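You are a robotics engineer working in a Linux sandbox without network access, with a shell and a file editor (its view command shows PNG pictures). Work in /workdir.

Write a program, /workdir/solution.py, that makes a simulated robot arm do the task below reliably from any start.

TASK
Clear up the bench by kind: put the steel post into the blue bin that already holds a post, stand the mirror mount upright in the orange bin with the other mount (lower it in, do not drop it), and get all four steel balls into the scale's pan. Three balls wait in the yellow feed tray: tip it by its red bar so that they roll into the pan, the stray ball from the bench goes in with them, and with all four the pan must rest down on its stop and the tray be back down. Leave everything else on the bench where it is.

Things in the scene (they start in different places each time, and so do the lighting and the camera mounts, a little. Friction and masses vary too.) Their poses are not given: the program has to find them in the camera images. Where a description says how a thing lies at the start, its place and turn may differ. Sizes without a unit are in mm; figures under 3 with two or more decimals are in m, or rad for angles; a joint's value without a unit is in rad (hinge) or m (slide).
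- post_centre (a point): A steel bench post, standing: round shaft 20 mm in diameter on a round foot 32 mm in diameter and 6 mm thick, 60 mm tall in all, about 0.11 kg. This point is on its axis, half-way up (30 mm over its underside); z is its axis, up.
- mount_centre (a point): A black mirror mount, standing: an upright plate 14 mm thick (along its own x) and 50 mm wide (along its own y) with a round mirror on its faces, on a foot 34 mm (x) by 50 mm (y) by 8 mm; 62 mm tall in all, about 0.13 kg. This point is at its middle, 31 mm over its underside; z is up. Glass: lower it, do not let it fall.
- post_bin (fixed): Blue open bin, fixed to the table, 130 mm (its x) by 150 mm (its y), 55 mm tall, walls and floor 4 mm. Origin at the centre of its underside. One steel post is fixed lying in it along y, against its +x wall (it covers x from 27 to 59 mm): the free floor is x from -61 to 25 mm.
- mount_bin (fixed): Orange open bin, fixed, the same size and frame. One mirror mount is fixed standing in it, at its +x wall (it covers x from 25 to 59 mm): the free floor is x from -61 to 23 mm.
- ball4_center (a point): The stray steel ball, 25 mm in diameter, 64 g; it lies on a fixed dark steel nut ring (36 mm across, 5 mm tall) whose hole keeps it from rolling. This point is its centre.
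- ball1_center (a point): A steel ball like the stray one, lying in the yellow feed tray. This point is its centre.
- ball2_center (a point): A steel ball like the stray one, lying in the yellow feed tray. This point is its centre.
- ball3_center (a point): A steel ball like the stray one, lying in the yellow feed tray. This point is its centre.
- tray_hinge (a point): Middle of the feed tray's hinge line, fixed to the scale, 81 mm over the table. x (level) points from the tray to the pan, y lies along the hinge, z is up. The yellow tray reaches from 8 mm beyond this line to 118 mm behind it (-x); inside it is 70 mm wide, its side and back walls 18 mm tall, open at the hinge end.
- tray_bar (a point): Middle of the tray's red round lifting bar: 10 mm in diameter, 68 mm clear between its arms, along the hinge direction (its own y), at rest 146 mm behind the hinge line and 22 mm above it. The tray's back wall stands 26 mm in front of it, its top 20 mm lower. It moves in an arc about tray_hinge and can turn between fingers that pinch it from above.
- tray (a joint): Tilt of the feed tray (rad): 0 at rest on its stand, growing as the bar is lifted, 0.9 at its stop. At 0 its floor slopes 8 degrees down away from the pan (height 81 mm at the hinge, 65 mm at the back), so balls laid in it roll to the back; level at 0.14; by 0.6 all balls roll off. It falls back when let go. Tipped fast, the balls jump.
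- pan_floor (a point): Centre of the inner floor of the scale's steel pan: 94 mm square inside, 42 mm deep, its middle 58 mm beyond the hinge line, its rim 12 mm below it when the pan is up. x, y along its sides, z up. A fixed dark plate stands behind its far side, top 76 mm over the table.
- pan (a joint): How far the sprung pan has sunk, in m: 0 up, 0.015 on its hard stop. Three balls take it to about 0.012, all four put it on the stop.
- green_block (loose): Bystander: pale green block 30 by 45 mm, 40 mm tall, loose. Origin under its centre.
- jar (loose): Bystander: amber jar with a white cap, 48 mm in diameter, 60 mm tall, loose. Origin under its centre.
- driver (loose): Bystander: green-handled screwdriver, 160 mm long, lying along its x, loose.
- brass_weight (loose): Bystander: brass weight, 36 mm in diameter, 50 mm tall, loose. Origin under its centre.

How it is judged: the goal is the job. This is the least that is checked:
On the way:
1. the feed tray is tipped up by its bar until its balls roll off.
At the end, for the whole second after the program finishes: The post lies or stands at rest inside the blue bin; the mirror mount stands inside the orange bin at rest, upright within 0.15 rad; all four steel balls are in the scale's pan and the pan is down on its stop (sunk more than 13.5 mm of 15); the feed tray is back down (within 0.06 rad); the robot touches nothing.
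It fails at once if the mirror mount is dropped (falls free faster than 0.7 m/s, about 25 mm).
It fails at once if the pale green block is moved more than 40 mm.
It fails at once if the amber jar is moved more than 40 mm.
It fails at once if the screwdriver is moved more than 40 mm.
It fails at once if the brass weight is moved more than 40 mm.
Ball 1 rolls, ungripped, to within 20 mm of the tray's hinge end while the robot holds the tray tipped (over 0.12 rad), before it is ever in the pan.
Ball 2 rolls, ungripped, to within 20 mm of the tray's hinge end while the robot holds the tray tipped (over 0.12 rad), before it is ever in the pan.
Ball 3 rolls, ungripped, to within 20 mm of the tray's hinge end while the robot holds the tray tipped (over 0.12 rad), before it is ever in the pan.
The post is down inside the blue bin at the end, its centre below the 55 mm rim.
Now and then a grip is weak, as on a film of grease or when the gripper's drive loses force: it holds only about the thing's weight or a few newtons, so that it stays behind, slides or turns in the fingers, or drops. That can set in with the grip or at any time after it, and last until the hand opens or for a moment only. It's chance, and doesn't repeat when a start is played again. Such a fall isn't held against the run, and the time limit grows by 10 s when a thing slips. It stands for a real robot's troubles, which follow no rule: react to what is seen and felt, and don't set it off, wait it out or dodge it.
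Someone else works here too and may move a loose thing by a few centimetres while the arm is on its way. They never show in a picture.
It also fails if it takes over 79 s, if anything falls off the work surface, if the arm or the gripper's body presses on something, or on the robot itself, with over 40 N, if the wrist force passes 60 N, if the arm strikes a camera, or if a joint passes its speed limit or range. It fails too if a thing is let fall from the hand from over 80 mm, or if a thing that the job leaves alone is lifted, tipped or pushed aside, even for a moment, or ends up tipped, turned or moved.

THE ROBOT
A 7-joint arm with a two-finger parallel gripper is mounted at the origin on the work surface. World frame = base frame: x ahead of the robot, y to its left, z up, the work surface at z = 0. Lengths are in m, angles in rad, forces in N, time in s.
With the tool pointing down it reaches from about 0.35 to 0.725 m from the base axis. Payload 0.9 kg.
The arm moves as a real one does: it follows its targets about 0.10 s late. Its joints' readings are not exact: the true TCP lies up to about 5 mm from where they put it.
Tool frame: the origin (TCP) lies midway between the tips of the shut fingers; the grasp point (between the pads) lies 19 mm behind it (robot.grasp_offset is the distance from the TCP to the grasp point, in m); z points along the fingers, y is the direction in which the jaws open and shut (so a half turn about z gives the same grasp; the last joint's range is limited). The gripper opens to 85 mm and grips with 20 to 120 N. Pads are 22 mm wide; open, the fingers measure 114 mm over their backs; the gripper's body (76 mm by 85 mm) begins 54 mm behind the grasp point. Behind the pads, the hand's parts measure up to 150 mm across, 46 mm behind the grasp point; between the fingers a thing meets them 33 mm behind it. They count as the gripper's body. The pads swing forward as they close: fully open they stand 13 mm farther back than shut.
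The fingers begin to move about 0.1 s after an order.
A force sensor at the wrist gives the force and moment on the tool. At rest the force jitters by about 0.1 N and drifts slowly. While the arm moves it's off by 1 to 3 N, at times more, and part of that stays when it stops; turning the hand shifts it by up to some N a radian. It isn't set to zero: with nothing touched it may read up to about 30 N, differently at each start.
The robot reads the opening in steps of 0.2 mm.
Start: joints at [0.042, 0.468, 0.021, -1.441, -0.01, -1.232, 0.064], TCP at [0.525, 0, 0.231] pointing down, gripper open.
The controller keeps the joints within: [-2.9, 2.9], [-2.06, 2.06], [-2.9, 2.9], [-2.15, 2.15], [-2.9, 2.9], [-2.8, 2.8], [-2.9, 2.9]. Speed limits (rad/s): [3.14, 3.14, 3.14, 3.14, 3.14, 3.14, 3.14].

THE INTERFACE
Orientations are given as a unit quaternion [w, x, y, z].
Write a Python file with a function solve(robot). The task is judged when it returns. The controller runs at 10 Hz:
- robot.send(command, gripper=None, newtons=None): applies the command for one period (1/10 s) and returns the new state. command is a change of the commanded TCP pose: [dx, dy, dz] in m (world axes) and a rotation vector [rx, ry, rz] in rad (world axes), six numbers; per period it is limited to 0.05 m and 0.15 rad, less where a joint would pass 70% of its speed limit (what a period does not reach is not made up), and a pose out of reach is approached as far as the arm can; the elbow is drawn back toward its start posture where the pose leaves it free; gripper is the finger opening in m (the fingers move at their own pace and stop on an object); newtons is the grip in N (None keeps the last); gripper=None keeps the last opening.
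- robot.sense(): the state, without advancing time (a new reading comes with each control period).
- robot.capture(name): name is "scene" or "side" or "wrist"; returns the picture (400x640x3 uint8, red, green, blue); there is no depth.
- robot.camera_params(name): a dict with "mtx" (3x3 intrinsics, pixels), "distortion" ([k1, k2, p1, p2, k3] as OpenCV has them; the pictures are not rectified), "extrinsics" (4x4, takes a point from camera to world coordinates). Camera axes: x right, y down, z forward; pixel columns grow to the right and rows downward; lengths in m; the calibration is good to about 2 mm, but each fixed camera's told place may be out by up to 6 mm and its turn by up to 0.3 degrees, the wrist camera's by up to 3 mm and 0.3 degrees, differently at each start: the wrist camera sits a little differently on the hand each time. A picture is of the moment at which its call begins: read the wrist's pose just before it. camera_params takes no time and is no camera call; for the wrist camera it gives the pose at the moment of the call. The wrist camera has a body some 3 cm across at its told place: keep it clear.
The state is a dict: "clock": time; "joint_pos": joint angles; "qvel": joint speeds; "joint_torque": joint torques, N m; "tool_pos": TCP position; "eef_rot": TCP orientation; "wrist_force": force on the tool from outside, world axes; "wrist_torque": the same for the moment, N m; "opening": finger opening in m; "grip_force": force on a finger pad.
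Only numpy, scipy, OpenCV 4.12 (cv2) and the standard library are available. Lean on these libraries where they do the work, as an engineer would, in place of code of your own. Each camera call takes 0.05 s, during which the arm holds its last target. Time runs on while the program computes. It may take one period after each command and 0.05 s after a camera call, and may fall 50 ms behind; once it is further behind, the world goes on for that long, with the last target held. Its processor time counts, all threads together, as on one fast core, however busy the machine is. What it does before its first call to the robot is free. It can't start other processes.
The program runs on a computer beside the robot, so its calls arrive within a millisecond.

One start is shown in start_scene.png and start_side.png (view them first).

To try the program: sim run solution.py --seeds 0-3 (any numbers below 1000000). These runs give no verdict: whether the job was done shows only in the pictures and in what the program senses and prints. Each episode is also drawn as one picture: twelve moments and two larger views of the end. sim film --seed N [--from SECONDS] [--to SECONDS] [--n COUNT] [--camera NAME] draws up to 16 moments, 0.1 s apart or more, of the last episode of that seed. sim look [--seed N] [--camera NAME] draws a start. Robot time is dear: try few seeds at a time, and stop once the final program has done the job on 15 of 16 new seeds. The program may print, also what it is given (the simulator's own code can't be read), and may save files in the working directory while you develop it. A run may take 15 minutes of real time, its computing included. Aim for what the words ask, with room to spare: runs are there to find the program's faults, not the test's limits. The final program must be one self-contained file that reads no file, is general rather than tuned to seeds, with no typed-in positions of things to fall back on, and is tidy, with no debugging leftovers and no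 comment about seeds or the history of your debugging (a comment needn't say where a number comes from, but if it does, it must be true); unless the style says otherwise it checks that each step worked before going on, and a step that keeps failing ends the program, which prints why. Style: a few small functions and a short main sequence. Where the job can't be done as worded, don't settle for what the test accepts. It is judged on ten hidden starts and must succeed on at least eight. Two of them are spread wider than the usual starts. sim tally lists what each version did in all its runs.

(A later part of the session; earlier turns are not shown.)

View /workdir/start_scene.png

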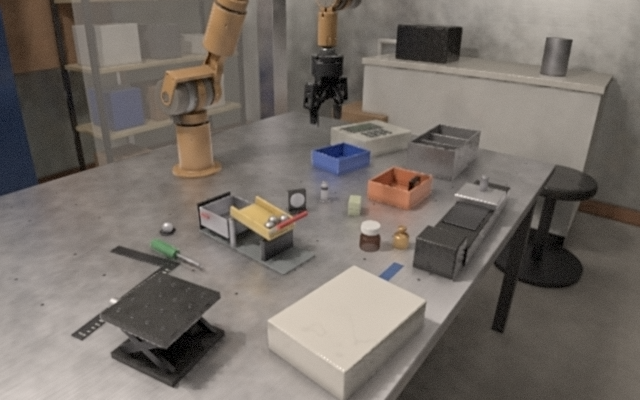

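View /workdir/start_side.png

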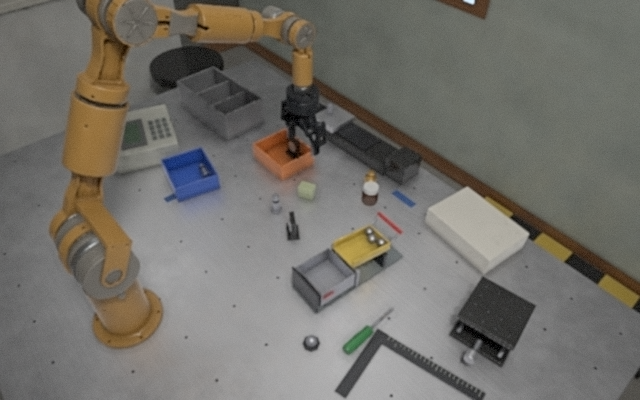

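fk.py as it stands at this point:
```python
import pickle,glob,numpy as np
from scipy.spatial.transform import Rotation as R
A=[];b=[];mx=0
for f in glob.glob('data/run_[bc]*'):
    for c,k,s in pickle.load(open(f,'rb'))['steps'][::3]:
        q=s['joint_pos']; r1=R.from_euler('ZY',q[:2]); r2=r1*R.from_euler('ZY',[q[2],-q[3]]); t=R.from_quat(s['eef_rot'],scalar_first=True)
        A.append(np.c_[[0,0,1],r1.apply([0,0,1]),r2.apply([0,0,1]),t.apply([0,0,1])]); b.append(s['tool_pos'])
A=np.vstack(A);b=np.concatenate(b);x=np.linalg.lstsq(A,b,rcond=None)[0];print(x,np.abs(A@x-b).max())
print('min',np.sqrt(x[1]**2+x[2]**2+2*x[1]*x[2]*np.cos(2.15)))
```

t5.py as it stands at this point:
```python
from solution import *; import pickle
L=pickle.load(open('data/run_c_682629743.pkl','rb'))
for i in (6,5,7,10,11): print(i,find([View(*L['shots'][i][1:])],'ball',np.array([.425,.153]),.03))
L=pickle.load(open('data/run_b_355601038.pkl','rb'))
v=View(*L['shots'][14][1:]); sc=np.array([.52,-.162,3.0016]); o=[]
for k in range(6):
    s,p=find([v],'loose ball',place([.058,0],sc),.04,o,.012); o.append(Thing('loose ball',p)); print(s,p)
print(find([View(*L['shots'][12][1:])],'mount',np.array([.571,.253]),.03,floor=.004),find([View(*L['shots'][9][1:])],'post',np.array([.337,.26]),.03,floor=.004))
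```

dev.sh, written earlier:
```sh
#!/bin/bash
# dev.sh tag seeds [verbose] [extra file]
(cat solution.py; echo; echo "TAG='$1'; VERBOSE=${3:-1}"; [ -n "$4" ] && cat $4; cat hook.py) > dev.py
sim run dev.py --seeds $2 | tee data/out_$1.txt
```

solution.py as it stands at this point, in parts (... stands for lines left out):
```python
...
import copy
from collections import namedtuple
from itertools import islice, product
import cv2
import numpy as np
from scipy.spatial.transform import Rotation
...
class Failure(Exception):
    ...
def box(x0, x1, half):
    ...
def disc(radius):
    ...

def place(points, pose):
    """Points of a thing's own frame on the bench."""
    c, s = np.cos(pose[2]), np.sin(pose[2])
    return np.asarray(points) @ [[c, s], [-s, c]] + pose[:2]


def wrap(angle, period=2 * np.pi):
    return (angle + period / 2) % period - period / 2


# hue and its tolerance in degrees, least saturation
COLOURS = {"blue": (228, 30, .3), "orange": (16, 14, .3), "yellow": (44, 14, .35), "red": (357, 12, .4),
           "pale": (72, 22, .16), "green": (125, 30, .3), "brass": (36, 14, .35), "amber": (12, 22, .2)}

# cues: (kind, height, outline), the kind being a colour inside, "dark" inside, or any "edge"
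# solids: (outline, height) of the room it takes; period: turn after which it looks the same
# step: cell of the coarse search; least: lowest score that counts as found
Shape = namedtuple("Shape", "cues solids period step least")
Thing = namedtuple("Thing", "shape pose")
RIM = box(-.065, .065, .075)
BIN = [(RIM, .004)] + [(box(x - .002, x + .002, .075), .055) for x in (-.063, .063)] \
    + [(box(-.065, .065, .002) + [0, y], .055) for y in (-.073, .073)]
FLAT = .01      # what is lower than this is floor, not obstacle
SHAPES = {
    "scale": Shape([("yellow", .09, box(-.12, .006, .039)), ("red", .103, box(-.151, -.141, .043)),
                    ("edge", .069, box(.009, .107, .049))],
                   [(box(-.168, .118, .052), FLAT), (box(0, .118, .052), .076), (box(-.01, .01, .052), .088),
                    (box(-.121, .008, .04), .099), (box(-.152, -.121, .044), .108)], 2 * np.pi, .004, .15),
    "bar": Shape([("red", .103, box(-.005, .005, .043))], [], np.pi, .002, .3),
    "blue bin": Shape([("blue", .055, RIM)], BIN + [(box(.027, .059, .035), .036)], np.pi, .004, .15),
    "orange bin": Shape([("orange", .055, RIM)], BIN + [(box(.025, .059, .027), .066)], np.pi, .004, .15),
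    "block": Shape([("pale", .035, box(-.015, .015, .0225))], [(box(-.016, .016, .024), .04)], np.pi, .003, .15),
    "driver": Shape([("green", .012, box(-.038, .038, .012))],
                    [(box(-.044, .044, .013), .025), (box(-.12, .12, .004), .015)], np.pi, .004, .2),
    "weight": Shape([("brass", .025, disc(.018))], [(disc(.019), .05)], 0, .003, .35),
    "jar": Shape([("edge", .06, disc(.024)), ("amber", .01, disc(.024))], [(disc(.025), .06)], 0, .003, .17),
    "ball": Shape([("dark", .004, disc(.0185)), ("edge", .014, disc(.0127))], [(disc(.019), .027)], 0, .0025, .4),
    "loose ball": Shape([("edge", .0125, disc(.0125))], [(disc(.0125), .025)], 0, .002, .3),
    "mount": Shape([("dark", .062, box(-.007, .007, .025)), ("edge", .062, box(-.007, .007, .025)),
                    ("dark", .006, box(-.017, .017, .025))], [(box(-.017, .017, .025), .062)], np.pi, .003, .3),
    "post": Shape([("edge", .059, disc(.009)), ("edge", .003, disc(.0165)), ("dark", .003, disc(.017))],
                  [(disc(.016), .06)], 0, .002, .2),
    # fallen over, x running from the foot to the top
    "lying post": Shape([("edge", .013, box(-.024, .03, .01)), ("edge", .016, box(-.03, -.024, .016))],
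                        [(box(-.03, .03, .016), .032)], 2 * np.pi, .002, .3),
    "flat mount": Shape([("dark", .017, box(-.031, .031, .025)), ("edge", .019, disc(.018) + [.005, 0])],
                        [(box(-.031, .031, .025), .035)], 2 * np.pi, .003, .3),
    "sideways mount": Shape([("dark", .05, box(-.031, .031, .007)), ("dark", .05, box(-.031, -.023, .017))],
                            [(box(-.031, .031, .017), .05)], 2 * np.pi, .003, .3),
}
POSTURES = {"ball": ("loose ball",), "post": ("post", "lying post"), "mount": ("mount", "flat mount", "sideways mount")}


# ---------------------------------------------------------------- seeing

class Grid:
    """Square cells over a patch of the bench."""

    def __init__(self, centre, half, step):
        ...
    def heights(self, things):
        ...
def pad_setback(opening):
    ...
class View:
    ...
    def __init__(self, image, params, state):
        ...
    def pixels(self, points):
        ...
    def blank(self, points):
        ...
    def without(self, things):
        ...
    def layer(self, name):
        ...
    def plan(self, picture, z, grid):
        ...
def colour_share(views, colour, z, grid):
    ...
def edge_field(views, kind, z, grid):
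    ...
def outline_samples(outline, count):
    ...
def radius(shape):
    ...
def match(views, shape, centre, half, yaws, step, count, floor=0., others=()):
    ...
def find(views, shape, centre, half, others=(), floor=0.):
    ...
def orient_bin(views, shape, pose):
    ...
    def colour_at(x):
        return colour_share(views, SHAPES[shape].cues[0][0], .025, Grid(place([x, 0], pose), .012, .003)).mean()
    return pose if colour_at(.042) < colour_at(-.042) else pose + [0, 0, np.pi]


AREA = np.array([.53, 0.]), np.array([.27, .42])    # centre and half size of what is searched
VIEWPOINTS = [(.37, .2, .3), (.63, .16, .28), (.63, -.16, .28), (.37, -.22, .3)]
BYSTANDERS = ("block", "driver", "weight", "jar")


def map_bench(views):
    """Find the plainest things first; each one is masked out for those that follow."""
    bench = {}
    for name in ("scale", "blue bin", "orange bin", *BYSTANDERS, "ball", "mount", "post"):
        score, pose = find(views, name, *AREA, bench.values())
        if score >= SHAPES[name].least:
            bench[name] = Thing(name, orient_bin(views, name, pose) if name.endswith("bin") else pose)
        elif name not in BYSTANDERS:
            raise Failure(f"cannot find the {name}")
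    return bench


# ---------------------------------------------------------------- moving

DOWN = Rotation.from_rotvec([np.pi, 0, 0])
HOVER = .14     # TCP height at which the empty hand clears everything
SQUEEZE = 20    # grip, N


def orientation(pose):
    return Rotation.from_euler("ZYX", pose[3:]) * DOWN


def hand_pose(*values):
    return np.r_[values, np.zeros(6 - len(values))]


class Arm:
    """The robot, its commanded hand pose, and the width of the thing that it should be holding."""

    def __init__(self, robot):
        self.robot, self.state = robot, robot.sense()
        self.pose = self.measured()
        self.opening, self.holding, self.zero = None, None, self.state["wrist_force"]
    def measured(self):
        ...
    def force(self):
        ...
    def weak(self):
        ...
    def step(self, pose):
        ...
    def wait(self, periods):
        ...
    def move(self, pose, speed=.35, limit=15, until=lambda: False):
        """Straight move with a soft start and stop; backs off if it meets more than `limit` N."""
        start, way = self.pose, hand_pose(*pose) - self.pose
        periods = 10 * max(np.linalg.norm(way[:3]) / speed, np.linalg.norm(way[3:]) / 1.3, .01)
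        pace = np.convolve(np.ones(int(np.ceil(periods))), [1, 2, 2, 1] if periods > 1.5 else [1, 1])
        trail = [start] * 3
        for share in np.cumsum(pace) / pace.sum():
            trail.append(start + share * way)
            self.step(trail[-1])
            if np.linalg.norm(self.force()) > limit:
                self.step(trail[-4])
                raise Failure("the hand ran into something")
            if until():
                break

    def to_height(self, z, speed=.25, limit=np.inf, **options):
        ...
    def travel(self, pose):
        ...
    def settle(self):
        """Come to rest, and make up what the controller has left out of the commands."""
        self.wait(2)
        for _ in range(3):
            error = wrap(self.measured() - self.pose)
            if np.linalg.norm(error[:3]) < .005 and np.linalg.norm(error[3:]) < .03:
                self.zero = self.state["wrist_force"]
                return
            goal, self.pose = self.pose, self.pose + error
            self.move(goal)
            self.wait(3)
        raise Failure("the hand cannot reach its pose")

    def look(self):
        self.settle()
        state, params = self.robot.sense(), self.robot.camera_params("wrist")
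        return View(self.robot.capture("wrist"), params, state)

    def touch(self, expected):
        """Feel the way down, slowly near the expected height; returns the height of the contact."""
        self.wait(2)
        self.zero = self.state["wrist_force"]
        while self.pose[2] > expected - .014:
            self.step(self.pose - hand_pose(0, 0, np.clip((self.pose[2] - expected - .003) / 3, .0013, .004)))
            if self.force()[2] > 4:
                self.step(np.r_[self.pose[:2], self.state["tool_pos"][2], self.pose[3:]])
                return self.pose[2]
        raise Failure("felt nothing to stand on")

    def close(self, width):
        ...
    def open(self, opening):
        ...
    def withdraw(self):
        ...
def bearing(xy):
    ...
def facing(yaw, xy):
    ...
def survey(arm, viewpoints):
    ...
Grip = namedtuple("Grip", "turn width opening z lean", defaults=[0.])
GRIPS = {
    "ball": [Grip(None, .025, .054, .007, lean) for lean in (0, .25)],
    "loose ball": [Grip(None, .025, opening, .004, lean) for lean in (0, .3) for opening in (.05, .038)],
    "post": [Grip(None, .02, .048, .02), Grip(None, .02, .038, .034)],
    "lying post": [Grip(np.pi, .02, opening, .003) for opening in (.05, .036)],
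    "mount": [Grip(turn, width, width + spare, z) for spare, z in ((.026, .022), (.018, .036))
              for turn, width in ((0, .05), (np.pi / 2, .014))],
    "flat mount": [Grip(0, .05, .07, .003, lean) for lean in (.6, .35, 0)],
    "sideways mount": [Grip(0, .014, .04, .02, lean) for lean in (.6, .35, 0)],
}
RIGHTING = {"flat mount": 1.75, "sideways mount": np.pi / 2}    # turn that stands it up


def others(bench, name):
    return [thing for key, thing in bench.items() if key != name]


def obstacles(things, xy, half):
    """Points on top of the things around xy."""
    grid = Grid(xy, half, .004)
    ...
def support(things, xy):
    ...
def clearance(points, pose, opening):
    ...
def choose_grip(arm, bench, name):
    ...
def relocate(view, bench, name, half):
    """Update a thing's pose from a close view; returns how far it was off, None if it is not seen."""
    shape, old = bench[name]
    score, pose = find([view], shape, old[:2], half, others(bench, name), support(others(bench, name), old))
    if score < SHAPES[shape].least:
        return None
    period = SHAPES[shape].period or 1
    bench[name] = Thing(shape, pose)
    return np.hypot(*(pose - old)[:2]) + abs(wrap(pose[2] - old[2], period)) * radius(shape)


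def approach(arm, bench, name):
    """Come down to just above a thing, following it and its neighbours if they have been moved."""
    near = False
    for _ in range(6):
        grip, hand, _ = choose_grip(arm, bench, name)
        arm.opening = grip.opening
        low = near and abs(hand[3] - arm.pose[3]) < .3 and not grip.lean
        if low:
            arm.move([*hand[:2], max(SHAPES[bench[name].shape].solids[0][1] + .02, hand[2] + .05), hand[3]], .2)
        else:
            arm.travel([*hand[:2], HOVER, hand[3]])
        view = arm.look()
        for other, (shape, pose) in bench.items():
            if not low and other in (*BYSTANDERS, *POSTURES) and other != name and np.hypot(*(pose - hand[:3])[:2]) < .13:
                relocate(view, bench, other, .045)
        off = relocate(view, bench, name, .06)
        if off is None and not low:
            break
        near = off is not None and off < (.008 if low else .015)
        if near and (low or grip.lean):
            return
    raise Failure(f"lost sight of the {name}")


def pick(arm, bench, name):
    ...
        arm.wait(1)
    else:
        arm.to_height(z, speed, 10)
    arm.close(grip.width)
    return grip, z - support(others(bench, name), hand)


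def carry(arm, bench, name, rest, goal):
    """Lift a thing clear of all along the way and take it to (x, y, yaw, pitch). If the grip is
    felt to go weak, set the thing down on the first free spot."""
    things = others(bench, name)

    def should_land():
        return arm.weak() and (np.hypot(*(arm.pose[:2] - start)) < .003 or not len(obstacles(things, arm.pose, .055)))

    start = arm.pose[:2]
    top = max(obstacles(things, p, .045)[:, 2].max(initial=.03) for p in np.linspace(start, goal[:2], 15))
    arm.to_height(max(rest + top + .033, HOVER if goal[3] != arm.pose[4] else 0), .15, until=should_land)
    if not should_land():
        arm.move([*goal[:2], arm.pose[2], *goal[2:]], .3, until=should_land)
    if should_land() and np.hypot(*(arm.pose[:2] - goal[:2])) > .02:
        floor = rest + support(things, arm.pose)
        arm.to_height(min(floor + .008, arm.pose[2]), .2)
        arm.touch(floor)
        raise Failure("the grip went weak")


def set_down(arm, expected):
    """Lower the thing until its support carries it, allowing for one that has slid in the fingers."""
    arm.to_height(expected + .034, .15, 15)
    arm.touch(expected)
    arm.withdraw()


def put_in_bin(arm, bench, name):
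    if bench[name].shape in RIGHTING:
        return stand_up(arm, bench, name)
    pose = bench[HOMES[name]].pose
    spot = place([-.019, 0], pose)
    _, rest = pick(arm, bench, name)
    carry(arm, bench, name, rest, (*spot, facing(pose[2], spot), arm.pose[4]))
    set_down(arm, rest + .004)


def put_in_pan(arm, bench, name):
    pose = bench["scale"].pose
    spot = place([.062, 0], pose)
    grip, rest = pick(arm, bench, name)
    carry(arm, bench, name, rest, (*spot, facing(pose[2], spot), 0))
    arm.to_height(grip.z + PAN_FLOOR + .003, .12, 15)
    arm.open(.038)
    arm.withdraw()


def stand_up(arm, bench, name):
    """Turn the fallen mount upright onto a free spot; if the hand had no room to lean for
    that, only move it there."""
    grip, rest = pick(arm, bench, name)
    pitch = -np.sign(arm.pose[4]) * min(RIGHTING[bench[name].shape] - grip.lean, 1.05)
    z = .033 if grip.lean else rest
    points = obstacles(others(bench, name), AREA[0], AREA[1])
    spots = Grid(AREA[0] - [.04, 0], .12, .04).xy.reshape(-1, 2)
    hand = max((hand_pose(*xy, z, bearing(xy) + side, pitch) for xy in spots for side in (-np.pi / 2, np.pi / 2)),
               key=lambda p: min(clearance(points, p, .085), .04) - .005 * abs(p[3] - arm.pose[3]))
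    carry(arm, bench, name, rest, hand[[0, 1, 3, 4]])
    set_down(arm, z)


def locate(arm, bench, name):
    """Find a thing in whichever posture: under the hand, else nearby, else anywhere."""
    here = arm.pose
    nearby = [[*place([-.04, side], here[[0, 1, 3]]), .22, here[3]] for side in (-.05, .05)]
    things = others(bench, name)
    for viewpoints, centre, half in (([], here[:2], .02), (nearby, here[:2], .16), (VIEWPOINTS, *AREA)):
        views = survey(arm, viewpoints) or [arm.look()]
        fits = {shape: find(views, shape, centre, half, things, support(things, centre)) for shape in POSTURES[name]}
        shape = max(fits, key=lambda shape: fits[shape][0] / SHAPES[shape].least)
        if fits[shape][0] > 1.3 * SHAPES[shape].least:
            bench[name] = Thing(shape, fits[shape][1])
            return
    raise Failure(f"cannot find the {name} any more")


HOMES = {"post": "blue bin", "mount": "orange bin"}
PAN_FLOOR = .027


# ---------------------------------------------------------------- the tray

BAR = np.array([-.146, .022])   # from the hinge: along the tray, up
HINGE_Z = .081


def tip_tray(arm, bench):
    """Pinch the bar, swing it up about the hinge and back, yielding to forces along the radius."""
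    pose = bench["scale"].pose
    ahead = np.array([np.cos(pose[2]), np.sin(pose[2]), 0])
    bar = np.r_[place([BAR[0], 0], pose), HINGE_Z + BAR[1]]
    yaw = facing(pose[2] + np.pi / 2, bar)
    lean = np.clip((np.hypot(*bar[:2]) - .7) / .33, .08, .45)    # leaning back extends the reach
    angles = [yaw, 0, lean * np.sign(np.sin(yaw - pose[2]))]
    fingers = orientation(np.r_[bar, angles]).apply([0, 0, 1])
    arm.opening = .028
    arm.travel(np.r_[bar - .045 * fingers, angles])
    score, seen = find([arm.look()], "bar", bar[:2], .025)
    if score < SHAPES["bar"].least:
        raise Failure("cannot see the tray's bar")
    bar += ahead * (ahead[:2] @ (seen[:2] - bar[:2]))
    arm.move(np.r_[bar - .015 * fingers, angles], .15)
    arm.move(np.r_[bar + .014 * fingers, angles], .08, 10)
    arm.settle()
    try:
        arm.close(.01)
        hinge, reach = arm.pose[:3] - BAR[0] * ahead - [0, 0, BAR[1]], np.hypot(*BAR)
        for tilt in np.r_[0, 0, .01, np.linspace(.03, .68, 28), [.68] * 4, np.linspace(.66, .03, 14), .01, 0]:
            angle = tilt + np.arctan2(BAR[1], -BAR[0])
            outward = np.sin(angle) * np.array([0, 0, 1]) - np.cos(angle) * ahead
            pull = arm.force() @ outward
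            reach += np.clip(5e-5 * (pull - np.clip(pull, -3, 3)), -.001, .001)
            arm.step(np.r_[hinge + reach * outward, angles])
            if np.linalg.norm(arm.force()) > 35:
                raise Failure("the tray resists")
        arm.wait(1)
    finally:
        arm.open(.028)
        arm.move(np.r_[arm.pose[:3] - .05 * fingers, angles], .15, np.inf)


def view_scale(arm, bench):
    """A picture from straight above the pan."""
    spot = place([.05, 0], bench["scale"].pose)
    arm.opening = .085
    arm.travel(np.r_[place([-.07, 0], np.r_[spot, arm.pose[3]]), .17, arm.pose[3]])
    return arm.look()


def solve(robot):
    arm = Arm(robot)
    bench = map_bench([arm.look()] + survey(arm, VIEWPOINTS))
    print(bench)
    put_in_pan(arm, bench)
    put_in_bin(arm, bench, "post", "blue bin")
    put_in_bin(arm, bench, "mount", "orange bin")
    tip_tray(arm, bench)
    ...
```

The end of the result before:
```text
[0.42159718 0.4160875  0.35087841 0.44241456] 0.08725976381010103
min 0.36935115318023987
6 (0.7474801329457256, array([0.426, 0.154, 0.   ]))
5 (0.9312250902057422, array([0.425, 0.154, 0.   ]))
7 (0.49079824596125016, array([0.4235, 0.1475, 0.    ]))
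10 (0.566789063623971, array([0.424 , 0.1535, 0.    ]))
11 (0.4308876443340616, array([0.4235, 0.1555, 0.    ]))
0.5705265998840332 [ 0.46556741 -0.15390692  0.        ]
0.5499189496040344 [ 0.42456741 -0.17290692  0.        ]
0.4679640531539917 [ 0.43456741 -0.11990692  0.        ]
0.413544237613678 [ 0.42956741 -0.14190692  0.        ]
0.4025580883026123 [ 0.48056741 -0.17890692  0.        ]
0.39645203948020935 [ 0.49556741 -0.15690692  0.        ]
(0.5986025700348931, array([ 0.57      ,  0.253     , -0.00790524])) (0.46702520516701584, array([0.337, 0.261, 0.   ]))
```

```bash
cd /workdir; cat > fk.py <<'E'
import pickle,glob,numpy as np,itertools
from scipy.spatial.transform import Rotation as R
S=[s for f in glob.glob('data/run_[bc]*') for c,k,s in pickle.load(open(f,'rb'))['steps'][::3]]
q=np.array([s['joint_pos'] for s in S]); t=R.from_quat([s['eef_rot'] for s in S],scalar_first=True); b=np.array([s['tool_pos'] for s in S])
for sg in (1,-1):
    r1=R.from_euler('ZY',q[:,:2]); r2=r1*R.from_euler('Z',sg*q[:,2:3]); r3=r2*R.from_euler('Y',-q[:,3:4])
    A=np.dstack([np.tile([0,0,1.],(len(q),1)),r1.apply([0,0,1]),r3.apply([0,0,1]),t.apply([0,0,1]),r2.apply([1,0,0]),r3.apply([1,0,0])]).reshape(-1,6)
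    x=np.linalg.lstsq(A,b.ravel(),rcond=None)[0];print(sg,x.round(4),np.abs(A@x-b.ravel()).max())
E
python3 fk.py; cat > t5.py <<'E'
from solution import *; import pickle,glob
for f in sorted(glob.glob('data/run_*')):
    L=pickle.load(open(f,'rb')); ring=[x for x in L['finds'] if x[2]=='ball'][1][-1][1]; o=[]
    for i,s in enumerate(L['shots']):
        if i>=5 and np.hypot(*(s[3]['tool_pos']-ring)[:2])<.1:
            v=View(*s[1:]); a=find([v],'ball',ring,.006); b=next(match([v],'loose ball',ring,.002,np.zeros(1),.001,80,.0015)); o.append(f"{i}:{a[0]:.2f},{b[0]:.2f}")
    print(o)
L=pickle.load(open('data/run_b_355601038.pkl','rb'))
cv2.imwrite('m.png',cv2.resize(L['shots'][14][1][10:190,220:420,::-1],None,fx=5,fy=5,interpolation=cv2.INTER_CUBIC))
E
python3 t5.py
```

View /workdir/m.png

```text
1 [ 0.4097  0.4402  0.358   0.4223 -0.0031  0.0325] 0.07345727440341016
-1 [-0.4575  0.6602  0.3368 -0.2031 -0.1503  0.0572] 0.4671893329438572
['5:0.78,0.83', '6:0.55,0.51']
['5:0.87,0.93', '6:0.61,0.68']
['5:0.95,0.95', '6:0.72,0.78']
['5:0.88,0.88', '6:0.72,0.67']
['5:0.93,0.96', '6:0.75,0.79', '7:0.48,0.31', '10:0.56,0.47', '11:0.44,0.36', '27:0.60,0.36']
```

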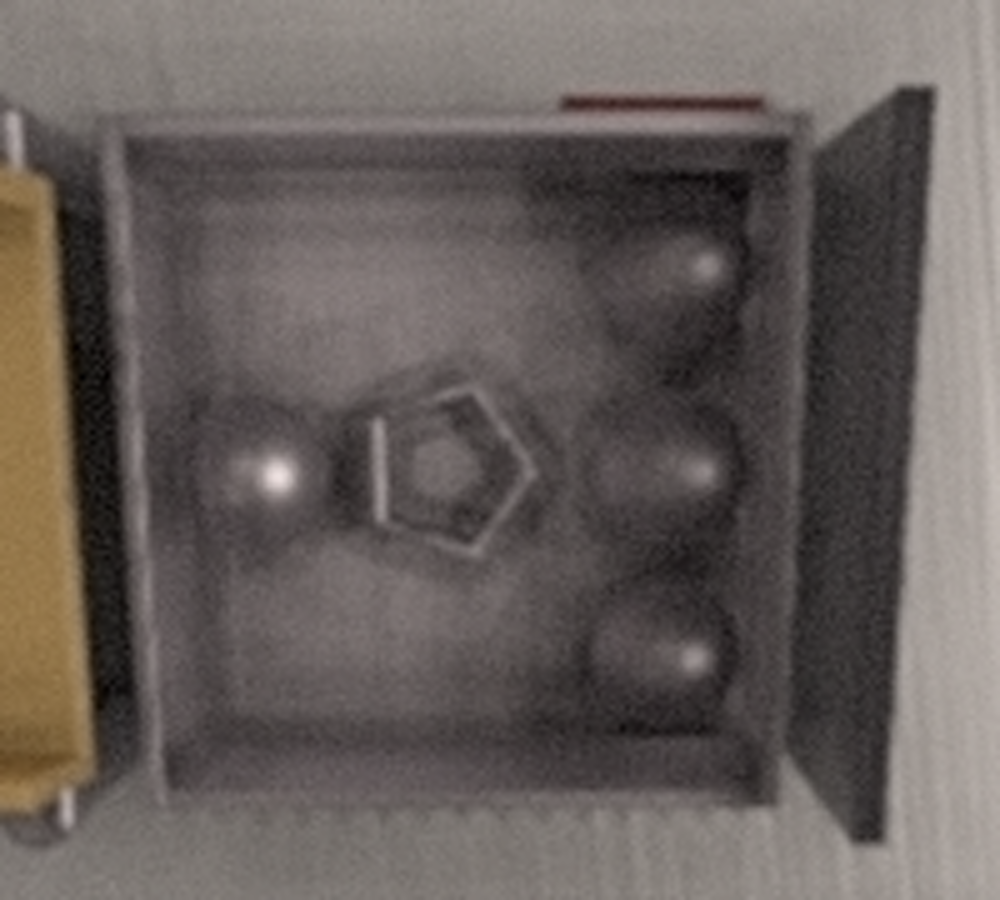

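```bash
cd /workdir; cat > fk.py <<'E'
import pickle,glob,numpy as np,itertools
from scipy.spatial.transform import Rotation as R
S=[s for f in glob.glob('data/run_[bc]*') for c,k,s in pickle.load(open(f,'rb'))['steps'][::3]]
q=np.array([s['joint_pos'] for s in S]); t=R.from_quat([s['eef_rot'] for s in S],scalar_first=True); b=np.array([s['tool_pos'] for s in S])
for sg in itertools.product((1,-1),repeat=3):
    r=R.identity(len(q)); rs=[]
    for k,(ax,s) in enumerate(zip('ZYZYZYZ',(1,1,sg[0],-1,sg[1],-1,sg[2]))): r=r*R.from_euler(ax,s*q[:,k:k+1]); rs.append(r)
    e=(r.inv()*t); sp=(e*e.mean().inv()).magnitude().max()
    A=np.dstack([np.tile([0,0,1.],(len(q),1)),rs[1].apply([0,0,1]),rs[3].apply([0,0,1]),t.apply([0,0,1])]+[rs[k].apply(v) for k in (0,2,4) for v in ([1,0,0],[0,1,0])]).reshape(-1,10)
    x=np.linalg.lstsq(A,b.ravel(),rcond=None)[0];print(sg,round(sp,3),x.round(3),np.abs(A@x-b.ravel()).max().round(4))
E
python3 fk.py
python3 - <<'E'
s=open('solution.py').read()
def rep(a,b,n=1):
    global s
    assert s.count(a)>=1,a
    s=s.replace(a,b)
rep('Shape([("pale", .035, box(-.015, .015, .0225))], [(box(-.016, .016, .024), .04)], np.pi, .003, .15)','Shape([("pale", z, box(-.015, .015, .0225)) for z in (.04, .003)],\n                   [(box(-.016, .016, .024), .04)], np.pi, .003, .15)')
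rep('''    "loose ball": Shape(''','''    "ring": Shape([], [(disc(.02), FLAT)], 0, 0, 0),
    "loose ball": Shape(''')
rep('''POSTURES = {"ball": ("loose ball",), "post": ("post", "lying post"), "mount": ("mount", "flat mount", "sideways mount")}
''','''# the postures a thing may be left in, each with the score at which it is sure
POSTURES = {"ball": {"ball": .68, "loose ball": .45}, "post": {"post": .27, "lying post": .4},
            "mount": {"mount": .42, "flat mount": .42, "sideways mount": .45}}
HOMES = {"post": "blue bin", "mount": "orange bin"}
BYSTANDERS = ("block", "driver", "weight", "jar")
PAN_X, PAN_FLOOR, PAN_SUNK = .058, .027, .012   # middle from the hinge; floor when up and when down
''')
rep('''BYSTANDERS = ("block", "driver", "weight", "jar")


def map''','''

def map''')
rep('''            raise Failure(f"cannot find the {name}")
    return bench''','''            raise Failure(f"cannot find the {name}")
    bench["ring"] = Thing("ring", bench["ball"].pose)
    return bench''')
rep('''def others(bench, name):
    return [thing for key, thing in bench.items() if key != name]''','''def others(bench, name, shape=None):
    """All but the named thing; the ring counts as part of a ball that lies on it."""
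    on_ring = (shape or bench[name].shape) == "ball"
    return [thing for key, thing in bench.items() if key != name and not (on_ring and key == "ring")]''')
rep('''class Arm:''','''def between(start, goal, share):
    """A pose on the way, swinging about the base so as not to cut inside the arm's reach."""
    pose = start + share * (goal - start)
    pose[:2] *= ((1 - share) * np.hypot(*start[:2]) + share * np.hypot(*goal[:2])) / np.hypot(*pose[:2])
    return pose


class Arm:''')
rep('''        """Straight move with a soft start and stop; backs off if it meets more than `limit` N."""
        start, way = self.pose, hand_pose(*pose) - self.pose
''','''        """Move with a soft start and stop; backs off if it meets more than `limit` N."""
        start, goal = self.pose, hand_pose(*pose)
        way = goal - start
''')
rep("trail.append(start + share * way)","trail.append(between(start, goal, share))")
rep('''        self.wait(2)
        self.zero = self.state["wrist_force"]
        while''','''        self.settle()
        while''')
rep(".0013, .004)",".0013, .003)")
rep("    for _ in range(6):\n        grip, hand, _ = choose","    for look in range(6):\n        grip, hand, _ = choose")
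rep("if not low and other in (*BYSTANDERS, *POSTURES) and other != name and np.hypot(*(pose - hand[:3])[:2]) < .13:","if look == 0 and other != name and shape in (*BYSTANDERS, \"post\", \"mount\") and distance(pose, hand) < .13:")
rep("def wrap(angle","def distance(a, b):\n    return np.hypot(a[0] - b[0], a[1] - b[1])\n\n\ndef wrap(angle")
rep("return np.hypot(*(pose - old)[:2]) +","return distance(pose, old) +")
a=s.index("def carry("); b=s.index("def set_down")
s=s[:a]+'''def carry(arm, bench, name, rest, xy, yaw, pitch):
    """Lift a thing clear of all along the way and take it over xy. If the grip is felt to go
    weak, set the thing down on the first free spot."""
    things, start = others(bench, name), arm.pose

    def must_land():
        return arm.weak() and (distance(arm.pose, start) < .003 or not len(obstacles(things, arm.pose, .055)))

    way = [between(start[:2], xy, share) for share in np.linspace(0, 1, 15)]
    top = max(obstacles(things, p, .045)[:, 2].max(initial=.06) for p in way)
    arm.to_height(max(rest + top + .03, HOVER if pitch != start[4] else 0), .15, until=must_land)
    if not must_land():
        arm.move([*xy, arm.pose[2], yaw, pitch], .3, until=must_land)
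    if must_land() and distance(arm.pose, xy) > .02:
        floor = rest + support(things, arm.pose)
        arm.to_height(min(floor + .008, arm.pose[2]), .15, until=lambda: not arm.weak())
        arm.touch(floor)
        raise Failure("the grip went weak")


'''+s[b:]
rep("rest, (*spot, facing(pose[2], spot), arm.pose[4]))","rest, spot, facing(pose[2], spot), arm.pose[4])")
rep("rest, (*spot, facing(pose[2], spot), 0))","rest, spot, facing(pose[2], spot), 0)")
rep("rest, hand[[0, 1, 3, 4]])","rest, hand[:2], *hand[3:5])")
rep("spot = place([.062, 0], pose)","spot = place([PAN_X + .004, 0], pose)")
a=s.index("def locate("); b=s.index("# ---------------------------------------------------------------- the tray")
s=s[:a]+'''def locate(arm, bench, name):
    """Find a thing in whichever posture: under the hand, else nearby, else anywhere."""
    here = arm.pose
    nearby = [[*place([-.04, side], here[[0, 1, 3]]), .22, here[3]] for side in (-.05, .05)]
    for viewpoints, centre, half in (([], here[:2], .05), (nearby, here[:2], .17), (VIEWPOINTS, *AREA)):
        views = survey(arm, viewpoints) or [arm.look()]
        fits = []
        for shape, sure in POSTURES[name].items():
            things = others(bench, name, shape)
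            window = (bench["ring"].pose[:2], .006) if shape == "ball" else (centre, half)
            score, pose = find(views, shape, *window, things, support(things, centre))
            fits.append((score / sure, Thing(shape, pose)))
        certainty, thing = max(fits, key=lambda fit: fit[0])
        if certainty >= 1:
            bench[name] = thing
            return True
    return False


def in_bin(bench, name):
    shape, pose = bench[name]
    home = bench[HOMES[name]].pose
    return shape not in RIGHTING and (np.abs(place(pose[:2] - home[:2], (0, 0, -home[2]))) < (.061, .071)).all()


def balls_in_pan(view, bench):
    balls = []
    for _ in range(4):
        score, pose = find([view], "loose ball", place([PAN_X, 0], bench["scale"].pose), .038, balls, PAN_SUNK + .006)
        if score < SHAPES["loose ball"].least:
            break
        balls.append(Thing("loose ball", pose))
    return len(balls)


def attempt(arm, what, step, *arguments):
    """Try a step and leave the hand open above the bench, whatever came of it."""
    try:
        step(arm, *arguments)
    except Failure as why:
        print(f"{what}: {why}")
    arm.withdraw()


def clear_away(arm, bench, name):
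    """Put the post or the mount into its bin and see that it is there."""
    for _ in range(TRIES):
        attempt(arm, name, put_in_bin, bench, name)
        if not locate(arm, bench, name):
            raise Failure(f"cannot find the {name} any more")
        if in_bin(bench, name):
            return
    raise Failure(f"could not get the {name} into its bin")


def fetch_ball(arm, bench, waiting):
    """Add the stray ball to the `waiting` balls in the pan."""
    pan = place([PAN_X, 0], bench["scale"].pose)
    for _ in range(TRIES):
        attempt(arm, "ball", put_in_pan, bench, "ball")
        if distance(arm.pose, pan) < .09 and balls_in_pan(view_pan(arm, bench), bench) > waiting:
            break
        if not locate(arm, bench, "ball"):
            print("ball: not on the bench; it may have fallen into the tray")
            break
    else:
        raise Failure("could not get the stray ball into the pan")
    del bench["ball"]


'''+s[b:]
rep("SQUEEZE = 20    # grip, N","SQUEEZE = 20    # grip, N\nTRIES = 5")
a=s.index("def view_scale")
s=s[:a]+'''def view_pan(arm, bench):
    """A picture from nearly straight above the pan."""
    spot = place([PAN_X - .015, 0], bench["scale"].pose)
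    yaw = arm.pose[3]
    arm.opening = .085
    arm.travel([*place([-.06, .018], (*spot, yaw)), .18, yaw])
    return arm.look()


def empty_tray(arm, bench):
    """Tip the tray until it is seen empty and down again; returns that picture."""
    pose = bench["scale"].pose
    for _ in range(TRIES):
        attempt(arm, "tray", tip_tray, bench)
        view = view_pan(arm, bench)
        grid = Grid(place([-.075, 0], pose), .05, .003)
        x, y = place(grid.xy - pose[:2], (0, 0, -pose[2])).transpose(2, 0, 1)
        bare = colour_share([view], "yellow", .082, grid)[(x > -.11) & (x < -.04) & (np.abs(y) < .028)].mean()
        score, bar = find([view], "bar", place([BAR[0], 0], pose), .015)
        print("bare",bare, score, bar)
        if bare > .93:
            return view
    raise Failure("could not empty the tray")


def solve(robot):
    arm = Arm(robot)
    try:
        bench = map_bench([arm.look()] + survey(arm, VIEWPOINTS))
        fetch_ball(arm, bench, 0)
        clear_away(arm, bench, "post")
        clear_away(arm, bench, "mount")
        print(balls_in_pan(empty_tray(arm, bench), bench))
    except Failure as why:
        print("stopped:", why)
'''
rep("arm.travel(np.r_[bar - .045 * fingers, angles])","arm.travel(np.r_[bar - .045 * fingers, angles])")
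open('solution.py','w').write(s)
E
time ./dev.sh d 9,12,13,14 | grep -v "shot4"
```

```text
(1, 1, 1) 0.0 [ 0.255  0.441  0.343  0.302  0.     0.071  0.    -0.056 -0.    -0.044] 0.0
(1, 1, -1) 3.122 [ 0.255  0.441  0.343  0.302  0.     0.071  0.    -0.056 -0.    -0.044] 0.0
(1, -1, 1) 3.118 [ 0.26   0.452  0.345  0.331 -0.009  0.065 -0.008 -0.123 -0.013  0.03 ] 0.0338
(1, -1, -1) 3.137 [ 0.26   0.452  0.345  0.331 -0.009  0.065 -0.008 -0.123 -0.013  0.03 ] 0.0338
(-1, 1, 1) 2.943 [ 0.119  0.387  0.259  0.355  0.217 -0.313 -0.207  0.388 -0.095 -0.114] 0.1544
(-1, 1, -1) 3.139 [ 0.119  0.387  0.259  0.355  0.217 -0.313 -0.207  0.388 -0.095 -0.114] 0.1544
(-1, -1, 1) 3.047 [ 0.158  0.363  0.264  0.259  0.271 -0.292 -0.184  0.114  0.027  0.141] 0.1805
(-1, -1, -1) 3.066 [ 0.158  0.363  0.264  0.259  0.271 -0.292 -0.184  0.114  0.027  0.141] 0.1805
seed 9: ran (50.43 s, 0.88 s of it while the program computed)
  peaks (forces smoothed over 0.04 s; joint_speed as a share of its limit): {'wrist_N': 20.7, 'joint_speed': 0.37}; upsets: ['post was moved 22 mm at 14.1 s']
  printed:
    data/run_d_978733724.pkl
      t=8.4 shot5 ball 0.88 [0.4585 0.091  0.    ] [1. 1.]
      t=9.4 shot6 ball 0.64 [0.4585 0.0905 0.    ] [ 0.  -0.5]
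      t=18.2 shot7 loose ball 0.53 [ 0.4175 -0.2875  0.    ] [-5.  0.]
      t=18.2 shot7 loose ball 0.46 [ 0.4245 -0.3025  0.    ] [  2. -15.]
      t=18.2 shot7 loose ball 0.37 [ 0.3995 -0.3085  0.    ] [-23. -21.]
      t=18.2 shot7 loose ball 0.32 [ 0.4015 -0.2845  0.    ] [-21.   3.]
      t=19.3 shot8 post 0.46 [ 0.458 -0.131  0.   ] [-19. -13.]
      t=19.8 shot9 post 0.43 [ 0.458 -0.132  0.   ] [ 0. -1.]
      t=20.7 shot10 post 0.40 [ 0.457 -0.131  0.   ] [-1.  1.]
      t=28.6 shot11 post 0.42 [0.4981 0.248  0.    ] [ 1. -2.]
      t=28.6 shot11 lying post 0.40 [0.4931 0.279  0.2334] [-4. 29.]
      t=30.7 shot12 driver 0.74 [ 0.37   -0.384   0.0478] [0. 1.]
      t=30.7 shot12 mount 0.59 [ 0.326  -0.275  -1.1615] [-2.  2.]
      t=31.6 shot13 mount 0.57 [ 0.327  -0.276  -1.2359] [ 1. -1.]
    mount: the hand ran into something
      t=35.1 shot14 mount 0.54 [ 0.326  -0.275  -1.1243] [-1.  1.]
      t=35.1 shot14 flat mount 0.23 [ 0.315  -0.28   -0.0625] [-12.  -4.]
      t=35.1 shot14 sideways mount 0.30 [ 0.32   -0.278  -2.7916] [-7. -2.]
      t=35.6 shot15 driver 0.72 [ 0.369  -0.384   0.0478] [-1.  0.]
      t=35.6 shot15 mount 0.47 [ 0.326  -0.276  -1.1987] [ 0. -1.]
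      t=36.4 shot16 mount 0.59 [ 0.327  -0.275  -1.1615] [1. 1.]
    mount: no room for the fingers around the mount
      t=37.3 shot17 mount 0.53 [ 0.326  -0.275  -1.1243] [0. 1.]
      t=37.3 shot17 flat mount 0.23 [ 0.327  -0.294  -0.9947] [  1. -18.]
      t=37.3 shot17 sideways mount 0.30 [ 0.327  -0.275   0.3586] [1. 1.]
      t=37.7 shot18 driver 0.74 [ 0.369  -0.384   0.0478] [0. 0.]
      t=37.7 shot18 mount 0.47 [ 0.327  -0.276  -1.2359] [ 1. -1.]
      t=38.6 shot19 mount 0.60 [ 0.326  -0.276  -1.1987] [-1.  0.]
    mount: the hand ran into something
      t=42.1 shot20 mount 0.53 [ 0.326  -0.275  -1.1243] [0. 1.]
      t=42.1 shot20 flat mount 0.23 [ 0.313  -0.282   0.0788] [-13.  -6.]
      t=42.1 shot20 sideways mount 0.34 [ 0.318  -0.279  -2.7916] [-8. -3.]
      t=42.6 shot21 driver 0.72 [ 0.369  -0.384   0.0478] [0. 0.]
      t=42.6 shot21 mount 0.49 [ 0.327  -0.276  -1.1987] [ 1. -1.]
      t=43.4 shot22 mount 0.58 [ 0.327  -0.276  -1.2359] [0. 0.]
    mount: the hand ran into something
      t=47.0 shot23 mount 0.53 [ 0.326  -0.275  -1.1243] [-1.  1.]
      t=47.0 shot23 flat mount 0.24 [ 0.334  -0.278   2.6777] [ 7. -2.]
      t=47.0 shot23 sideways mount 0.33 [ 0.318  -0.279  -2.7916] [-9. -3.]
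      t=47.4 shot24 driver 0.73 [ 0.369  -0.384   0.0478] [0. 0.]
      t=47.4 shot24 mount 0.48 [ 0.326 -0.274 -1.087] [0. 1.]
      t=48.3 shot25 mount 0.52 [ 0.327  -0.276  -1.1987] [ 1. -2.]
    mount: no room for the fingers around the mount
      t=49.1 shot26 mount 0.45 [ 0.326  -0.277  -1.1987] [ 0. -3.]
      t=49.1 shot26 flat mount 0.24 [ 0.334  -0.277   2.6777] [ 8. -3.]
      t=49.1 shot26 sideways mount 0.31 [ 0.323  -0.277  -2.8234] [-3. -3.]
    stopped: could not get the mount into its bin
seed 12: ran (51.14 s, 0.79 s of it while the program computed)
  peaks (forces smoothed over 0.04 s; joint_speed as a share of its limit): {'wrist_N': 11.25, 'joint_speed': 0.43}
  printed:
    data/run_d_979266601.pkl
      t=8.2 shot5 mount 0.78 [ 0.529   0.057  -0.1568] [-2.  1.]
      t=8.2 shot5 ball 0.93 [ 0.4995 -0.0395  0.    ] [-1.5 -0.5]
      t=17.8 shot6 loose ball 0.59 [ 0.5014 -0.1356  0.    ] [-8.  2.]
      t=17.8 shot6 loose ball 0.50 [ 0.5024 -0.1246  0.    ] [-7. 13.]
      t=17.8 shot6 loose ball 0.37 [ 0.5304 -0.1456  0.    ] [21. -8.]
      t=17.8 shot6 loose ball 0.36 [ 0.4774 -0.1366  0.    ] [-32.   1.]
      t=19.0 shot7 driver 0.64 [ 0.372  -0.385   0.0478] [ 3. -3.]
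      t=19.0 shot7 post 0.31 [ 0.45  -0.297  0.   ] [ 3. -3.]
      t=19.9 shot8 post 0.35 [ 0.447 -0.298  0.   ] [-3. -1.]
      t=28.9 shot9 post 0.36 [0.6421 0.1963 0.    ] [1. 1.]
      t=28.9 shot9 lying post 0.38 [0.6391 0.2103 1.4246] [-2. 15.]
      t=30.0 shot10 block 0.19 [0.446  0.086  0.0101] [ 0. -3.]
      t=30.0 shot10 mount 0.75 [ 0.531   0.055  -0.1568] [ 2. -2.]
      t=30.9 shot11 mount 0.71 [ 0.532   0.055  -0.1568] [1. 0.]
      t=38.3 shot12 mount 0.69 [ 0.4682  0.2418 -0.1195] [0. 1.]
      t=38.3 shot12 flat mount 0.33 [ 0.4602  0.2428 -1.9551] [-8.  2.]
      t=38.3 shot12 sideways mount 0.42 [0.4882 0.2448 1.3768] [20.  4.]
      t=40.3 shot13 bar 0.83 [ 0.7111 -0.1632 -0.1155] [-1. -3.]
      t=49.8 shot14 bar 0.63 [ 0.7101 -0.1612 -0.1155] [-2. -1.]
    bare 1.0 0.6327617168426514 [ 0.7101 -0.1612 -0.1155]
      t=49.8 shot14 loose ball 0.66 [ 0.4714 -0.1696  0.    ] [-38. -32.]
      t=49.8 shot14 loose ball 0.60 [ 0.5414 -0.1456  0.    ] [32. -8.]
      t=49.8 shot14 loose ball 0.58 [ 0.4784 -0.1346  0.    ] [-31.   3.]
      t=49.8 shot14 loose ball 0.58 [ 0.4824 -0.1046  0.    ] [-27.  33.]
    4
seed 13: ran (53.9 s, 0.85 s of it while the program computed)
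  peaks (forces smoothed over 0.04 s; joint_speed as a share of its limit): {'wrist_N': 14.67, 'joint_speed': 0.6}; upsets: ['post was moved 32 mm at 7.2 s']
  printed:
    data/run_d_979989646.pkl
      t=8.4 shot5 ball 0.93 [0.5715 0.0955 0.    ] [2.5 2.5]
      t=9.4 shot6 ball 0.77 [0.5715 0.0945 0.    ] [ 0. -1.]
      t=18.0 shot7 loose ball 0.82 [ 0.5355 -0.1155  0.    ] [-5. -1.]
      t=18.0 shot7 loose ball 0.36 [ 0.5125 -0.1025  0.    ] [-28.  12.]
      t=18.0 shot7 loose ball 0.35 [ 0.5815 -0.0885  0.    ] [41. 26.]
      t=18.0 shot7 loose ball 0.53 [ 0.5375 -0.1275  0.    ] [ -3. -13.]
      t=18.9 shot8 mount 0.63 [ 0.408  -0.157   0.6991] [-3.  0.]
      t=18.9 shot8 post 0.40 [ 0.403 -0.1    0.   ] [-20. -28.]
      t=20.4 shot9 post 0.55 [ 0.4   -0.098  0.   ] [-3.  2.]
      t=21.4 shot10 post 0.36 [ 0.399 -0.1    0.   ] [-1. -2.]
      t=29.6 shot11 post 0.42 [0.5761 0.2357 0.    ] [ 0. -2.]
      t=29.6 shot11 lying post 0.37 [ 0.5781  0.2217 -1.6637] [  2. -16.]
      t=31.4 shot12 mount 0.71 [ 0.41   -0.157   0.7363] [2. 0.]
      t=32.3 shot13 mount 0.60 [ 0.41   -0.157   0.7363] [0. 0.]
      t=40.8 shot14 mount 0.68 [ 0.4114  0.284  -0.2312] [ 1. -2.]
      t=40.8 shot14 flat mount 0.35 [ 0.4024  0.283  -2.0964] [-8. -3.]
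      t=40.8 shot14 sideways mount 0.40 [0.4094 0.29   1.4723] [-1.  4.]
      t=43.0 shot15 bar 0.77 [ 0.7408 -0.136  -0.1155] [-2.  5.]
      t=52.6 shot16 bar 0.52 [ 0.7408 -0.134  -0.1328] [-2.  7.]
    bare 1.0 0.5167326927185059 [ 0.7408 -0.134  -0.1328]
      t=52.6 shot16 loose ball 0.61 [ 0.5425 -0.1135  0.    ] [2. 1.]
      t=52.6 shot16 loose ball 0.68 [ 0.5045 -0.1105  0.    ] [-36.   4.]
      t=52.6 shot16 loose ball 0.56 [ 0.5045 -0.1435  0.    ] [-36. -29.]
      t=52.6 shot16 loose ball 0.53 [ 0.5085 -0.0745  0.    ] [-32.  40.]
    4
seed 14: ran (55.8 s, 1.2 s of it while the program computed)
  peaks (forces smoothed over 0.04 s; joint_speed as a share of its limit): {'wrist_N': 18.22, 'joint_speed': 0.68}
  printed:
    data/run_d_979929019.pkl
      t=8.7 shot5 weight 0.43 [ 0.719 -0.035  0.   ] [-2. -1.]
      t=8.7 shot5 ball 0.91 [0.611  0.0265 0.    ] [ 0. -1.]
      t=9.8 shot6 ball 0.69 [0.611  0.0265 0.    ] [0. 0.]
      t=18.2 shot7 loose ball 0.80 [ 0.5391 -0.2048  0.    ] [-4. -1.]
      t=18.2 shot7 loose ball 0.47 [ 0.5751 -0.1628  0.    ] [32. 41.]
      t=18.2 shot7 loose ball 0.38 [ 0.5551 -0.2258  0.    ] [ 12. -22.]
      t=18.2 shot7 loose ball 0.29 [ 0.5211 -0.2278  0.    ] [-22. -24.]
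      t=19.8 shot8 post 0.24 [0.509 0.151 0.   ] [-15.   7.]
      t=21.3 shot9 post 0.36 [0.525 0.149 0.   ] [16. -2.]
      t=21.8 shot10 post 0.36 [0.528 0.148 0.   ] [ 3. -1.]
      t=22.7 shot11 post 0.35 [0.527 0.147 0.   ] [-1. -1.]
      t=30.1 shot12 post 0.37 [0.5062 0.2981 0.    ] [ 3. -2.]
      t=30.1 shot12 lying post 0.33 [0.5352 0.2931 1.7334] [32. -7.]
      t=32.3 shot13 mount 0.71 [ 0.375  -0.244   1.2201] [ 0. -1.]
      t=33.1 shot14 mount 0.68 [ 0.375  -0.244   1.2201] [0. 0.]
      t=41.7 shot15 mount 0.62 [0.2941 0.2843 0.0293] [ 0. -1.]
      t=41.7 shot15 flat mount 0.32 [ 0.2871  0.2823 -1.7291] [-7. -3.]
      t=41.7 shot15 sideways mount 0.36 [0.2891 0.2903 1.695 ] [-5.  5.]
      t=44.1 shot16 bar 0.72 [ 0.7468 -0.195   0.0578] [ 0. -1.]
      t=54.5 shot17 bar 0.55 [ 0.7448 -0.193   0.0404] [-2.  1.]
    bare 0.9592274 0.5492013692855835 [ 0.7448 -0.193   0.0404]
      t=54.5 shot17 loose ball 0.65 [ 0.5451 -0.2028  0.    ] [2. 1.]
      t=54.5 shot17 loose ball 0.57 [ 0.5151 -0.2038  0.    ] [-28.   0.]
      t=54.5 shot17 loose ball 0.49 [ 0.5081 -0.2328  0.    ] [-35. -29.]
      t=54.5 shot17 loose ball 0.43 [ 0.5771 -0.2038  0.    ] [34.  0.]
    4
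seed 9 drawn, picture: /workdir/pics/film_22_9.png
seed 12 drawn, picture: /workdir/pics/film_22_12.png
seed 13 drawn, picture: /workdir/pics/film_22_13.png
seed 14 drawn, picture: /workdir/pics/film_22_14.png
4 run

real	2m40.571s
user	0m0.089s
sys	0m0.040s
```

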